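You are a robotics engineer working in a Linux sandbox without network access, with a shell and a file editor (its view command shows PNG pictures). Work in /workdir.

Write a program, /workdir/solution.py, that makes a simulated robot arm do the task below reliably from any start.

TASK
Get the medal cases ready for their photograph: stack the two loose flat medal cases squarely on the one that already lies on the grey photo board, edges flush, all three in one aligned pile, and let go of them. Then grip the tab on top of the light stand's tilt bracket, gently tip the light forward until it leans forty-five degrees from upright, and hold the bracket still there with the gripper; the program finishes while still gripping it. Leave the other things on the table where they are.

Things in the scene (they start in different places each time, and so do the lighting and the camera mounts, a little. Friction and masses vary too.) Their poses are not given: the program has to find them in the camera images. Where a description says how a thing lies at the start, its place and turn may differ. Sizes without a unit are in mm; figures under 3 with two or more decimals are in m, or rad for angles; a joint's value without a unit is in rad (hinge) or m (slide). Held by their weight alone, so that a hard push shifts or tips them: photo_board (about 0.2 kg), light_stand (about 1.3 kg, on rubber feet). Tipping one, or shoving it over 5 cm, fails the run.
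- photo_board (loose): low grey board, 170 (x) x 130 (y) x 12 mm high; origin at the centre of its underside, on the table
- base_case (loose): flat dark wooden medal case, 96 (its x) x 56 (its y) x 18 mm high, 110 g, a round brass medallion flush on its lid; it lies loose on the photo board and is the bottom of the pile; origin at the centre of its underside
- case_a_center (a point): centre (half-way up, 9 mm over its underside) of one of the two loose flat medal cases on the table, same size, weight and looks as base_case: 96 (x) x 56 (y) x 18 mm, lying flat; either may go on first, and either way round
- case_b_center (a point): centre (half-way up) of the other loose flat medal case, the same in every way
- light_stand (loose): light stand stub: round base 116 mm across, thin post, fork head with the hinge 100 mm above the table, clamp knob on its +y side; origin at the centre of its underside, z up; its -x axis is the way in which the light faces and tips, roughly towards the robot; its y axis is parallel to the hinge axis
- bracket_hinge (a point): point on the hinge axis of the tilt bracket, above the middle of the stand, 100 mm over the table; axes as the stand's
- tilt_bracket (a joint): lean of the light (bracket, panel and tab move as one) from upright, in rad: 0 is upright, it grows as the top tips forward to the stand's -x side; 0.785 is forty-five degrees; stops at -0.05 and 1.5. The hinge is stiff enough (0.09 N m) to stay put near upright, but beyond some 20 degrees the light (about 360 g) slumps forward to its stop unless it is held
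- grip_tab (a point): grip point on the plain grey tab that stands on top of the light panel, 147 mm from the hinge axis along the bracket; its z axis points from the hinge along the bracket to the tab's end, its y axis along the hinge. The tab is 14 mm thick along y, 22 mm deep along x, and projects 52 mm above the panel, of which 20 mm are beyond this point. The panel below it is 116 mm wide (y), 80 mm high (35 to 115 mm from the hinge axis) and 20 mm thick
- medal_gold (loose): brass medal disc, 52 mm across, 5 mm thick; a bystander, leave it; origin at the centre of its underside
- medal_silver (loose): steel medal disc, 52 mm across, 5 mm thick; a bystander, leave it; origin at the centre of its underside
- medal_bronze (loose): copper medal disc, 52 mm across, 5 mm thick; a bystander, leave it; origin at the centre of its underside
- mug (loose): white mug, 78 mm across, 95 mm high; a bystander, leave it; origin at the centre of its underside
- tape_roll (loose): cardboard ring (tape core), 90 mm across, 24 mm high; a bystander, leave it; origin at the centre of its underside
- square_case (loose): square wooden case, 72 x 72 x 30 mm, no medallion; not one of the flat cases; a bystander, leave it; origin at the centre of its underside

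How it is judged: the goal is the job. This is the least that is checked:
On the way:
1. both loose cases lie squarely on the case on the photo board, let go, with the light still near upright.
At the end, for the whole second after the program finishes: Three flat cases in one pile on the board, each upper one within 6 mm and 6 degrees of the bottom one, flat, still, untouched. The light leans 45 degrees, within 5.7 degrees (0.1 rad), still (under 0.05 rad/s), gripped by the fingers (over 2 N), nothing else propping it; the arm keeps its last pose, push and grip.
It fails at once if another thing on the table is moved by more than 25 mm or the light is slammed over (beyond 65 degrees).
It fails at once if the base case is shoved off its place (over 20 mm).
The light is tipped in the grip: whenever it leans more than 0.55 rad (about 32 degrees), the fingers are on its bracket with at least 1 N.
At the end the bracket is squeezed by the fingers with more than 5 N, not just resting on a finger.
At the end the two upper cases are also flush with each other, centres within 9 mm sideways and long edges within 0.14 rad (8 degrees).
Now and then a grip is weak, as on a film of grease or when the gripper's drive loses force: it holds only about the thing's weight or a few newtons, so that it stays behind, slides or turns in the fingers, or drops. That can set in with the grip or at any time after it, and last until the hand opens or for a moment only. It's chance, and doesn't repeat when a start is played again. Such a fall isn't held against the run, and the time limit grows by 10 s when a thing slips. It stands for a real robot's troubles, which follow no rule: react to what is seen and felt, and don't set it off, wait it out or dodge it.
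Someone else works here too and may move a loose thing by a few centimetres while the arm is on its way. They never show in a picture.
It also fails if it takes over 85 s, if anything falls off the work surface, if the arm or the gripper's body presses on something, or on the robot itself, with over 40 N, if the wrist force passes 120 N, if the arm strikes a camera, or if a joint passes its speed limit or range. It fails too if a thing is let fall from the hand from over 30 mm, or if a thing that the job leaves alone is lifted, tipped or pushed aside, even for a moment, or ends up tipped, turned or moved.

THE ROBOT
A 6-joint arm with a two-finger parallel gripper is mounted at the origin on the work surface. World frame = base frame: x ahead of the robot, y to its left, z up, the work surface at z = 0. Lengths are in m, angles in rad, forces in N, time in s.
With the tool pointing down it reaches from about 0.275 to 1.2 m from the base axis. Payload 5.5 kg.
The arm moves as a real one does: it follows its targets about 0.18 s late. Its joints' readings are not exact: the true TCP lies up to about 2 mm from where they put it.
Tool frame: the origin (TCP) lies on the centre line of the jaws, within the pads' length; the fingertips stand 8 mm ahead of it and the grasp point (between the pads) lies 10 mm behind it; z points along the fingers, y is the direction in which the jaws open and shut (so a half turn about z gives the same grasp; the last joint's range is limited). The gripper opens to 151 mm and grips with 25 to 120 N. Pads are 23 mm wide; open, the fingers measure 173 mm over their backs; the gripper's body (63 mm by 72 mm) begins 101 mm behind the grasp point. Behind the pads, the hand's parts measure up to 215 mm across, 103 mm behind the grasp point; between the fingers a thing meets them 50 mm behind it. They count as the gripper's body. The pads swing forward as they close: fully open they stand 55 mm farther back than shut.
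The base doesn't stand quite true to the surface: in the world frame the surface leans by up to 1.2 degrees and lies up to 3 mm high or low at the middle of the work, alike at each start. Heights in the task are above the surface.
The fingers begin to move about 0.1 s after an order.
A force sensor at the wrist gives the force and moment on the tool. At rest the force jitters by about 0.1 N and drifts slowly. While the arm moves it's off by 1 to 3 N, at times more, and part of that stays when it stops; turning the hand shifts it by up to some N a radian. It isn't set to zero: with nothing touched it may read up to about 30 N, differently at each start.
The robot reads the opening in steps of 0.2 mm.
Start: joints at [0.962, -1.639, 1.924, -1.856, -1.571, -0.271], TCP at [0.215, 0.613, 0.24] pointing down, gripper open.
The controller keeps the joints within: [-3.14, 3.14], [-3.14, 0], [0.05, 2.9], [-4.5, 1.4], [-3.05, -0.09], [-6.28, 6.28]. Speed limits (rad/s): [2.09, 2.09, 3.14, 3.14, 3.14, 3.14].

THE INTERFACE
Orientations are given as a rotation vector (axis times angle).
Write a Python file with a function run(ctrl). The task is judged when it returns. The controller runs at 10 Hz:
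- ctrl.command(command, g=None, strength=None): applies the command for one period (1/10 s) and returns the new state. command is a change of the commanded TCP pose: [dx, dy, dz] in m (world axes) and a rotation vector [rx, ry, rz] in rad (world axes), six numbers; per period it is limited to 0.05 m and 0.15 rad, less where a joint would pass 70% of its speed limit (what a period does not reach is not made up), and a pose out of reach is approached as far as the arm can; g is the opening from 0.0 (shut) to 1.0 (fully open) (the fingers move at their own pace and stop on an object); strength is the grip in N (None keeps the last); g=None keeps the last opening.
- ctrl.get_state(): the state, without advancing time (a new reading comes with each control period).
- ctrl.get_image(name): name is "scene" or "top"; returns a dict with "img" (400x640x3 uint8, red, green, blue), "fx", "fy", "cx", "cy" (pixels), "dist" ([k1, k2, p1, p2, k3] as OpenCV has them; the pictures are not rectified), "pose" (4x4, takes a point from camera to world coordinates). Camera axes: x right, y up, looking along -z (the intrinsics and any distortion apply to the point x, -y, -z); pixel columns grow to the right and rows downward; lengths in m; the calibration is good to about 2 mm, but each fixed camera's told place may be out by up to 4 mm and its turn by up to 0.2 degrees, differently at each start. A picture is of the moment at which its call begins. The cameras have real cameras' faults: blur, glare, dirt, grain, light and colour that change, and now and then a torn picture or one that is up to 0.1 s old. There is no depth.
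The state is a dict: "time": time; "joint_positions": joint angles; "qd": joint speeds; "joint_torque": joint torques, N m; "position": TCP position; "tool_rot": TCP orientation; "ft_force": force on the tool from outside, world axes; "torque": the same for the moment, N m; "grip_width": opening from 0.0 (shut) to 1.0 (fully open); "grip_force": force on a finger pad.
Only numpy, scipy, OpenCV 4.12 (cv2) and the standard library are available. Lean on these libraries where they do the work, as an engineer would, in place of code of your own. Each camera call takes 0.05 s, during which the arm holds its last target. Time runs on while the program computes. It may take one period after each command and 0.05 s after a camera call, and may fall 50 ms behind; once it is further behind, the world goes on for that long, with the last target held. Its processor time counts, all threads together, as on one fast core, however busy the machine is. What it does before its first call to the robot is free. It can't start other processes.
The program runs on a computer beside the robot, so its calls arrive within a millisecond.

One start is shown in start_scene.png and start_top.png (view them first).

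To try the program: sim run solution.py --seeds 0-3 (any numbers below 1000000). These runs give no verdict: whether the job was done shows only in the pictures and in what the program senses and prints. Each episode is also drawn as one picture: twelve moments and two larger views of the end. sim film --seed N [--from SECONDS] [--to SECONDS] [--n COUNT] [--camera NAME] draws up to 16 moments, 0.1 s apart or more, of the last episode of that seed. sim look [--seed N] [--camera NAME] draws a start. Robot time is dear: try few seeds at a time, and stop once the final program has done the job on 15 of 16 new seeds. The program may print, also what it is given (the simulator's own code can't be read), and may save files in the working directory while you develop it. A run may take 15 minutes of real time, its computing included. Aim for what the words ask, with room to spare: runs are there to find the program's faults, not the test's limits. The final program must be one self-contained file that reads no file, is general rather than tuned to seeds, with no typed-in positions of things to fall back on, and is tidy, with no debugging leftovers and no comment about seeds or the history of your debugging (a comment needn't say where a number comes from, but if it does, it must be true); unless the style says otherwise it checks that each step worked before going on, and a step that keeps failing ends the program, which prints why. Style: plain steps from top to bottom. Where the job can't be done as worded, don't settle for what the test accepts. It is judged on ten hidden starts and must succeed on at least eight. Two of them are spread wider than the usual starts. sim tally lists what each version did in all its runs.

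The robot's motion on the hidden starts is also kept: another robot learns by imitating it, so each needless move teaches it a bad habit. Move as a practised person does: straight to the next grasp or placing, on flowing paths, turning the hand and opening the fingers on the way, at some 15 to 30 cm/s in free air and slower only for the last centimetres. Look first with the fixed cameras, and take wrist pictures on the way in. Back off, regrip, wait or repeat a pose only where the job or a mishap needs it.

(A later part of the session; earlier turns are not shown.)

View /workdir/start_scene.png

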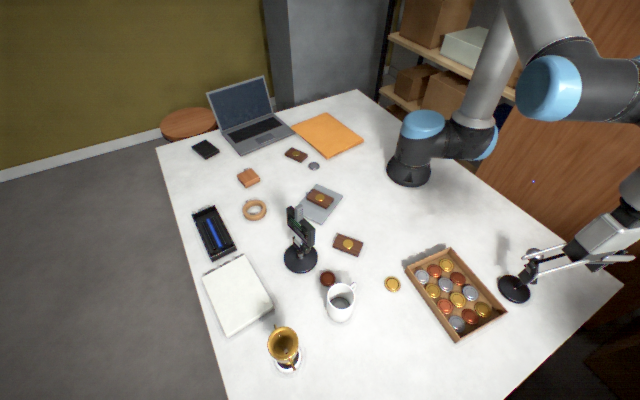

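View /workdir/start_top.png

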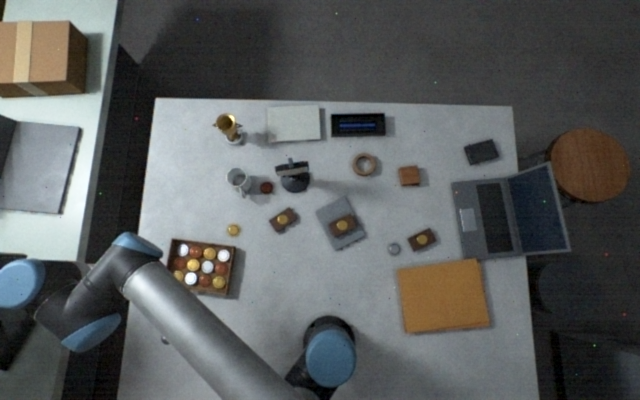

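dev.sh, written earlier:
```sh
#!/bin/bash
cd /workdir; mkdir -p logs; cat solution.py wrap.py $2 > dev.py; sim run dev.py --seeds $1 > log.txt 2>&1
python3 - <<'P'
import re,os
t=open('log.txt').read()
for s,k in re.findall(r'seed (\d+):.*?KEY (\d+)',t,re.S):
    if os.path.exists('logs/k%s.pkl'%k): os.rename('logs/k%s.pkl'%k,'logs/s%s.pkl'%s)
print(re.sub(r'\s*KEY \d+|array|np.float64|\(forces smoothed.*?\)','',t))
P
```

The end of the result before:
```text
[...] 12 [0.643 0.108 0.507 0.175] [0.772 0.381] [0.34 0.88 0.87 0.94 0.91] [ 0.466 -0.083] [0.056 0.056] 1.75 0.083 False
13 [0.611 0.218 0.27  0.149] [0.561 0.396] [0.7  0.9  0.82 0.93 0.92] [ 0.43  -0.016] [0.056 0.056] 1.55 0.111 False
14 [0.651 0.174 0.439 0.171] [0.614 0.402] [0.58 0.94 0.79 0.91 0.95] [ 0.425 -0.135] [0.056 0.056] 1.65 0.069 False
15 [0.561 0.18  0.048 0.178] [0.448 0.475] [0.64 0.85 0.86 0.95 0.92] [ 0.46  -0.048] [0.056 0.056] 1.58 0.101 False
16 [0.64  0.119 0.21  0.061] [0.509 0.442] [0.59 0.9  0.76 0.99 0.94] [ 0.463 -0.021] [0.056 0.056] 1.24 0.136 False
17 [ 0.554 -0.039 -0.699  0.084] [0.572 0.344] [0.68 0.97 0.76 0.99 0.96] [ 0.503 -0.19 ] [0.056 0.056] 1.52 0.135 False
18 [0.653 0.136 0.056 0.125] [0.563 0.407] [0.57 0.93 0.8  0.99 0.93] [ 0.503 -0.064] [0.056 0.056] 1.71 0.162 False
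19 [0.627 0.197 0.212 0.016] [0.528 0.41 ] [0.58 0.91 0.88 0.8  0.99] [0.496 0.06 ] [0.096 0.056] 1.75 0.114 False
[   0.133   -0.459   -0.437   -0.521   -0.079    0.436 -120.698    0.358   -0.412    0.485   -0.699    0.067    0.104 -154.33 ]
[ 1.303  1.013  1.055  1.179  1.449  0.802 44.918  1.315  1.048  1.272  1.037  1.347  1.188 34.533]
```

```bash
cd /workdir; ./dev.sh 0-2
```

```text
seed 0: ran (21.41 s, 0.81 s of it while the program computed)
  peaks : {'wrist_N': 18.73, 'joint_speed': 0.31}
  printed:
    stand [ 0.5802  0.1552 -0.2099  0.0196] mug [0.5802 0.42  ] cases [([ 0.4574, -0.0755,  0.1979]), ([0.4436, 0.3599, 2.8674]), ([ 0.5663, -0.4056,  0.3346])]
    0.0 3.66 arrived pile err [0. 0. 0.] 17 open 76
       held h 0.018 vs pose [-0.6 -1.8  0.6] in tool [ -0.4   2.2 -10.1] cmd-pos [-0.4 -0.2 -0.5] 0.37 0.76 grip 32.4 54.9
    3.96 6.91 arrived pile err [0. 0. 0.] 22 open 55
       held h 0.048 vs pose [-0.4 -0.5 -1.7] in tool [ -0.9   0.1 -10.1] cmd-pos [-0.4  0.2  0. ] 0.21 1.0 grip 32.8 54.9
    7.56 10.01 arrived pile err [-0.7  0.2 -0.7] 4 open 76
       held h 0.018 vs pose [ 0.1  0.7 -0.5] in tool [  0.2  -0.9 -10. ] cmd-pos [-0.2  0.2 -0.6] 0.33 0.95 grip 32.6 54.9
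    10.31 12.81 arrived pile err [-0.7  0.3 -0.7] 8 open 55
       held h 0.066 vs pose [-0.1 -0.7 -0.5] in tool [-0.9  0.1 -9.7] cmd-pos [-0.4  0.2  0. ] 0.2 1.0 grip 33.5 54.9
       14.56 scene RUMOUR [ 0.4574 -0.0754  0.1984  0.066 ] [ 0.007   0.0146 -0.4788  0.    ] 1.0 0.83
       14.96 scene RUMOUR [ 0.4574 -0.0754  0.1984  0.066 ] [0.0064 0.0148 0.0203 0.    ] 1.0 1.0
       15.11 top RUMOUR [ 0.4574 -0.0754  0.1984  0.066 ] [0.0064 0.0148 0.0203 0.    ] 0.0 0.0
       15.26 scene MOVED [ 0.4574 -0.0754  0.1984  0.066 ] [0.0076 0.0151 0.0221 0.    ] 0.62 0.69
    13.46 15.71 gave up pile err [ 7.6 15.1  1.3] 2 open 55
    the top case is not flush
    15.71 18.91 arrived pile err [-0.9  0.3 -1.1] 11 open 76
    missed the case
    stopped: lost
    end 20.11 [ 0.4623 -0.0598  0.2124  0.066   0.      0.    ] 0.67 1.0 grip 0.0 62.3
seed 1: ran (12.59 s, 0.89 s of it while the program computed)
  peaks : {'wrist_N': 13.54, 'joint_speed': 0.32}
  printed:
    stand [0.5403 0.1184 0.0443 0.0528] mug [0.4757 0.5079] cases [([ 0.5362, -0.0734,  0.9101]), ([0.383 , 0.2059, 1.465 ]), ([ 0.4423, -0.3225,  0.5133])]
    0.0 4.09 arrived pile err [0. 0. 0.] 15 open 76
       held h 0.018 vs pose [-0.2 -0.5  0.9] in tool [ -0.6  -0.6 -10.1] cmd-pos [-0.4 -0.  -0.5] 0.37 1.0 grip 31.5 54.9
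    4.39 6.99 arrived pile err [0. 0. 0.] 17 open 55
       held h 0.048 vs pose [-0.9  0.6 -2.5] in tool [ -0.1  -1.5 -10.2] cmd-pos [-0.3  0.2  0. ] 0.57 1.0 grip 32.8 54.9
    7.64 9.74 arrived pile err [-0.8  1.5 -0.7] 3 open 76
       held h 0.018 vs pose [-0.6  1.5 -0.9] in tool [ 0.1 -2.1 -9.9] cmd-pos [-0.3  0.4 -0.6] 0.44 1.0 grip 31.7 54.9
    10.04 10.79 gave up pile err [-0.8  1.5 -0.7] 3 open 0
    the case slipped from the fingers
    stopped: lost
    end 11.29 [ 0.4417 -0.321   0.4982  0.018   0.      0.    ] 0.44 1.0 grip 0.0 62.3
seed 2: ran (13.73 s, 0.98 s of it while the program computed)
  peaks : {'wrist_N': 9.38, 'joint_speed': 0.38}; upsets: ['case_a was moved 19 mm at 8.9 s']
  printed:
    stand [0.5475 0.01   0.1691 0.094 ] mug [0.4494 0.5393] cases [([ 0.4016, -0.2374,  2.6923]), ([0.4662, 0.279 , 2.8339]), ([ 0.5894, -0.3409,  2.4982])]
    0.0 4.08 arrived pile err [0. 0. 0.] 15 open 76
       held h 0.018 vs pose [-0.2 -1.  -0.2] in tool [ -0.2   1.2 -10. ] cmd-pos [-0.4 -0.1 -0.5] 0.32 1.0 grip 32.3 54.9
    4.38 7.68 arrived pile err [0. 0. 0.] 18 open 55
       held h 0.048 vs pose [ 1.3  2.5 -0.7] in tool [ -0.3  -2.9 -10.2] cmd-pos [-0.3  0.3  0.1] 0.17 1.0 grip 32.5 54.9
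       9.43 scene RUMOUR [ 0.5894 -0.3409  2.4993  0.018 ] [ 0.0162 -0.009   0.0342  0.    ] 0.97 0.95
       9.58 top RUMOUR [ 0.5894 -0.3409  2.4993  0.018 ] [ 0.0162 -0.009   0.0342  0.    ] 0.0 0.0
       9.73 scene MOVED [ 0.5894 -0.3409  2.4993  0.018 ] [ 0.0162 -0.0092  0.0334  0.    ] 0.72 1.0
    8.33 10.88 arrived pile err [ 0.3  1.7 -0.6] 5 open 76
       held h 0.018 vs pose [ 0.2 -1.1 -0.7] in tool [  0.5   0.8 -10.1] cmd-pos [-0.3  0.2 -0.5] 0.4 1.0 grip 33.1 54.9
    11.18 11.93 gave up pile err [ 0.3  1.7 -0.6] 5 open 0
    the case slipped from the fingers
    stopped: lost
    end 12.43 [ 0.6059 -0.3513  2.5149  0.018   0.      0.    ] 0.4 1.0 grip 0.0 62.3
seed 0 drawn, picture: /workdir/pics/film_28_0.png
seed 1 drawn, picture: /workdir/pics/film_28_1.png
seed 2 drawn, picture: /workdir/pics/film_28_2.png
3 run
```

```bash
cd /workdir; cat > tr.py <<'E'
import pickle,sys,numpy as np
np.set_printoptions(precision=1,suppress=True,linewidth=200)
L=pickle.load(open('logs/s%s.pkl'%sys.argv[1],'rb'));f0=L['cmd'][0][2]['ft_force']
for d,g,s in L['cmd']:
    if float(sys.argv[2])<=s['time']<=float(sys.argv[3]): print('%.2f'%s['time'],d[:3]*1e3,'%.2f'%np.linalg.norm(d[3:]),g and round(g*151),s['position']*1e3,s['ft_force']-f0,'w %.1f F %.1f'%(s['grip_width']*151,s['grip_force']))
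E
python3 tr.py 0 12.3 15.8; echo; python3 tr.py 1 9.4 11.3; echo; python3 tr.py 2 10.6 12.5; sim film --seed 0 --from 12.8 --to 15.5 --n 12
```

View /workdir/pics/film_28_0.png

```text
12.31 [ -1.5   4.7 -10. ] 0.00 None [461.9 -87.6  88.9] [ 2.2 -1.4 -0.4] w 54.9 F 31.8
12.41 [ 0.   0.  -7.7] 0.00 None [459.3 -80.1  82.3] [ 1.6 -1.2 -1.3] w 54.9 F 31.8
12.51 [ 0.  0. -5.] 0.00 None [458.  -76.6  74.9] [ 2.3 -1.3 -1.6] w 54.9 F 31.8
12.61 [ 0.   0.  -3.3] 0.00 None [457.4 -75.3  68.6] [ 2.3 -1.9 -1.2] w 54.9 F 31.8
12.71 [ 0.   0.  -2.2] 0.00 None [457.3 -74.9  64. ] [ 2.5 -2.7 -1.1] w 54.9 F 31.8
12.81 [ 0.   0.  -1.2] 0.00 None [457.2 -74.7  60.9] [ 2.8 -1.9 -1.2] w 54.9 F 31.8
12.91 [ 0.   0.  -0.5] 0.00 None [457.2 -74.7  58.8] [ 2.5 -2.7 -1.3] w 54.9 F 31.8
13.01 [ 0.   0.  -0.5] 0.00 None [457.2 -74.6  57.6] [ 2.9 -2.9 -0.9] w 54.9 F 31.8
13.11 [ 0.   0.  -0.5] 0.00 None [457.7 -74.9  57.4] [-0.8 -0.4 15. ] w 54.9 F 33.3
13.21 [ 0.4 -0.1  1.4] 0.00 None [458.  -75.1  57.4] [-1.5 -0.4 18. ] w 54.9 F 33.5
13.36 [0. 0. 0.] 0.00 76 [458.  -75.1  57.5] [ 3.3 -3.   2.8] w 54.9 F 32.1
13.46 [0. 0. 0.] 0.00 76 [457.7 -74.9  57.4] [ 2.2 -2.3  0.2] w 69.0 F 0.0
13.56 [0.  0.  4.2] 0.00 54 [457.6 -74.8  57.7] [ 2.2 -2.5 -0.4] w 76.0 F 0.0
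13.66 [ 0.   0.  11.2] 0.00 54 [457.5 -74.8  60.1] [ 2.5 -2.8 -1.2] w 61.6 F 0.0
13.76 [ 0.9  1.8 18.1] 0.00 54 [457.5 -74.6  67.4] [ 2.3 -2.7 -2.5] w 54.6 F 28.3
13.86 [ 3.   6.1 24.2] 0.02 54 [458.1 -73.4  80.6] [ 1.3 -2.9 -2.4] w 54.6 F 28.4
14.01 [ 5.5 11.2 27.1] 0.03 54 [461.2 -68.5 106.5] [ 1.5 -3.5 -1.6] w 54.6 F 28.4
14.11 [ 7.  14.2 25.5] 0.04 54 [464.6 -61.3 126.3] [ 1.8 -3.1 -1.2] w 54.6 F 28.4
14.21 [ 8.  16.2 23.9] 0.04 54 [470.4 -50.4 149.7] [ 2.6 -3.1 -1. ] w 54.6 F 28.3
14.36 [ 8.7 17.7 22.6] 0.05 54 [479.9 -31.9 181.5] [ 1.9 -3.6 -1.7] w 54.6 F 28.4
14.46 [ 9.3 18.9 21.4] 0.05 54 [486.1 -18.2 200. ] [ 1.9 -3.6 -2.2] w 54.6 F 28.4
14.56 [ 9.8 19.9 20.2] 0.05 54 [494.4  -1.6 220.5] [ 2.6 -3.4 -1.6] w 54.6 F 28.4
14.71 [10.3 20.9 18.9] 0.06 54 [506.6  22.8 247.4] [ 1.8 -3.6 -1.7] w 54.6 F 28.4
14.86 [10.8 22.  17.4] 0.06 54 [517.   44.7 268.1] [ 1.  -4.3 -2.9] w 54.6 F 28.4
14.96 [11.4 23.3 15.1] 0.06 54 [525.   61.3 281.8] [ 1.2 -4.2 -1.4] w 54.6 F 28.4
15.11 [11.9 24.1 10.3] 0.06 54 [538.4  88.1 300.9] [ 1.5 -3.3 -1.2] w 54.6 F 28.4
15.26 [ 9.7 19.8  0.3] 0.05 54 [550.4 112.7 313. ] [ 1.8 -4.  -1.8] w 54.6 F 28.4
15.41 [  5.9  12.1 -10.1] 0.03 54 [560.5 133.5 316.2] [ 2.5 -4.  -0.3] w 54.6 F 28.4
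15.51 [ 3.6  7.3 -6.1] 0.02 None [565.8 144.6 312.1] [ 2.7 -3.6 -2.2] w 54.6 F 28.4
15.61 [ 1.5  3.  -2.5] 0.01 None [570.  153.6 306.3] [ 3.3 -3.3 -2.8] w 54.6 F 28.4
15.71 [0. 0. 0.] 0.00 None [572.7 159.4 302. ] [ 3.3 -3.1 -2.4] w 54.6 F 28.4

9.44 [-0.  -0.  -5.4] 0.00 76 [ 442.7 -321.7   31. ] [-1.5 -1.  -0.3] w 76.0 F 0.0
9.54 [-0.  -0.  -3.6] 0.00 76 [ 442.4 -322.2   23.9] [-1.2 -0.5 -0.7] w 76.0 F 0.0
9.64 [-0.  -0.  -2.3] 0.00 76 [ 442.2 -322.3   18.8] [-1.3 -1.1 -0.8] w 76.0 F 0.0
9.74 [-0.  -0.  -1.5] 0.00 76 [ 442.2 -322.4   15.3] [-1.  -0.9  0.1] w 76.0 F 0.0
9.84 [0. 0. 0.] 0.00 0.0 [ 442.3 -322.4   13.1] [-1.3 -1.  -0.3] w 76.0 F 0.0
9.94 [0. 0. 0.] 0.00 0.0 [ 442.2 -322.4   12. ] [-1.5 -0.8 -0.8] w 61.6 F 0.1
10.04 [0. 0. 0.] 0.00 0.0 [ 442.5 -322.8   12.1] [-3.2  1.6 12.3] w 54.9 F 31.7
10.19 [0.  0.  4.2] 0.00 None [ 442.5 -322.8   12.2] [-0.9 -1.  -1.6] w 54.9 F 31.5
10.29 [ 0.   0.  11.2] 0.00 None [ 442.1 -322.3   14.2] [-0.6 -1.1 -1.9] w 55.9 F 5.2
10.39 [ 0.6  1.5 15.2] 0.00 None [ 442.2 -322.1   21.3] [-1.2 -1.  -1.7] w 55.9 F 2.2
10.49 [ 4.3 11.4 13.1] 0.02 None [ 442.8 -320.9   32.7] [-1.  -2.3 -1. ] w 42.2 F 0.0
10.59 [2.6 6.9 7.8] 0.01 None [ 445.3 -315.3   45.3] [-0.6 -1.1 -0.3] w 16.6 F 0.0
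10.69 [1.1 2.9 3.3] 0.00 None [ 447.9 -308.5   55.5] [-1.1 -1.1  0.2] w 0.0 F 0.0
10.79 [0. 0. 0.] 0.00 None [ 449.7 -303.6   61.9] [-1.1  0.1  0.4] w 0.0 F 0.0
10.89 [0. 0. 0.] 0.00 76 [ 450.4 -301.2   64.7] [-0.9 -0.5 -0.3] w 0.0 F 0.0
10.99 [0. 0. 0.] 0.00 76 [ 450.7 -300.3   65.7] [-0.8 -0.9 -0.5] w 14.4 F 0.0
11.09 [0. 0. 0.] 0.00 76 [ 450.8 -300.    66.1] [-1.1 -1.  -0.5] w 30.3 F 0.0
11.19 [0. 0. 0.] 0.00 76 [ 450.7 -299.9   66.2] [-1.1 -0.7 -0.5] w 46.4 F 0.0
11.29 [0. 0. 0.] 0.00 76 [ 450.8 -299.8   66.2] [-0.8 -1.  -0.4] w 62.3 F 0.0

10.68 [ 0.1 -0.  -3. ] 0.00 76 [ 605.3 -349.8   21.7] [-1.1 -0.1 -0.4] w 76.0 F 0.0
10.78 [ 0.  -0.  -1.9] 0.00 76 [ 605.4 -349.9   17.5] [-1.3 -0.5  0. ] w 76.0 F 0.0
10.88 [ 0.  -0.  -0.8] 0.00 76 [ 605.5 -350.    14.7] [-1.7 -0.9 -0. ] w 76.0 F 0.0
10.98 [0. 0. 0.] 0.00 0.0 [ 605.6 -350.    13.1] [-1.1 -0.5  0. ] w 76.0 F 0.0
11.08 [0. 0. 0.] 0.00 0.0 [ 605.6 -350.    12.3] [-1.1 -0.8  0.1] w 61.6 F 0.0
11.18 [0. 0. 0.] 0.00 0.0 [ 605.9 -350.3   12.5] [-1.8  0.1  6.8] w 54.9 F 33.1
11.33 [0.  0.  4.2] 0.00 None [ 605.8 -350.2   12.6] [-1.4 -0.5 -1.6] w 54.9 F 32.5
11.43 [ 0.   0.  11.2] 0.00 None [ 605.4 -349.9   14.7] [-1.1  0.  -1.4] w 55.9 F 6.8
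11.53 [-1.6  0.9 15.6] 0.00 None [ 605.3 -349.8   21.8] [-0.9 -0.5 -1.6] w 55.9 F 4.4
11.63 [-11.1   6.1  14. ] 0.01 None [ 604.  -349.2   33.6] [-0.3 -0.8 -0.7] w 40.2 F 0.0
11.73 [-6.6  3.7  8.4] 0.00 None [ 598.5 -346.3   46.8] [-0.9  0.1  0.7] w 14.7 F 0.0
11.83 [-2.8  1.5  3.5] 0.00 None [ 591.9 -342.6   57.7] [-1.4 -0.9  1.2] w 0.0 F 0.0
11.93 [0. 0. 0.] 0.00 None [ 587.3 -339.9   64.4] [-1.4 -0.2  1.4] w 0.0 F 0.0
12.03 [0. 0. 0.] 0.00 76 [ 585.  -338.7   67.4] [-1.1 -0.6  0.5] w 0.0 F 0.0
12.13 [0. 0. 0.] 0.00 76 [ 584.1 -338.2   68.4] [-1.1 -0.4 -0.2] w 14.4 F 0.0
12.23 [0. 0. 0.] 0.00 76 [ 583.8 -338.    68.8] [-0.9 -0.7  0.2] w 30.3 F 0.0
12.33 [0. 0. 0.] 0.00 76 [ 583.7 -337.9   68.9] [-1.  -0.5 -0.1] w 46.4 F 0.0
12.43 [0. 0. 0.] 0.00 76 [ 583.6 -337.9   68.9] [-1.2 -0.7  0.3] w 62.3 F 0.0
picture: /workdir/pics/part_0_0.png
```

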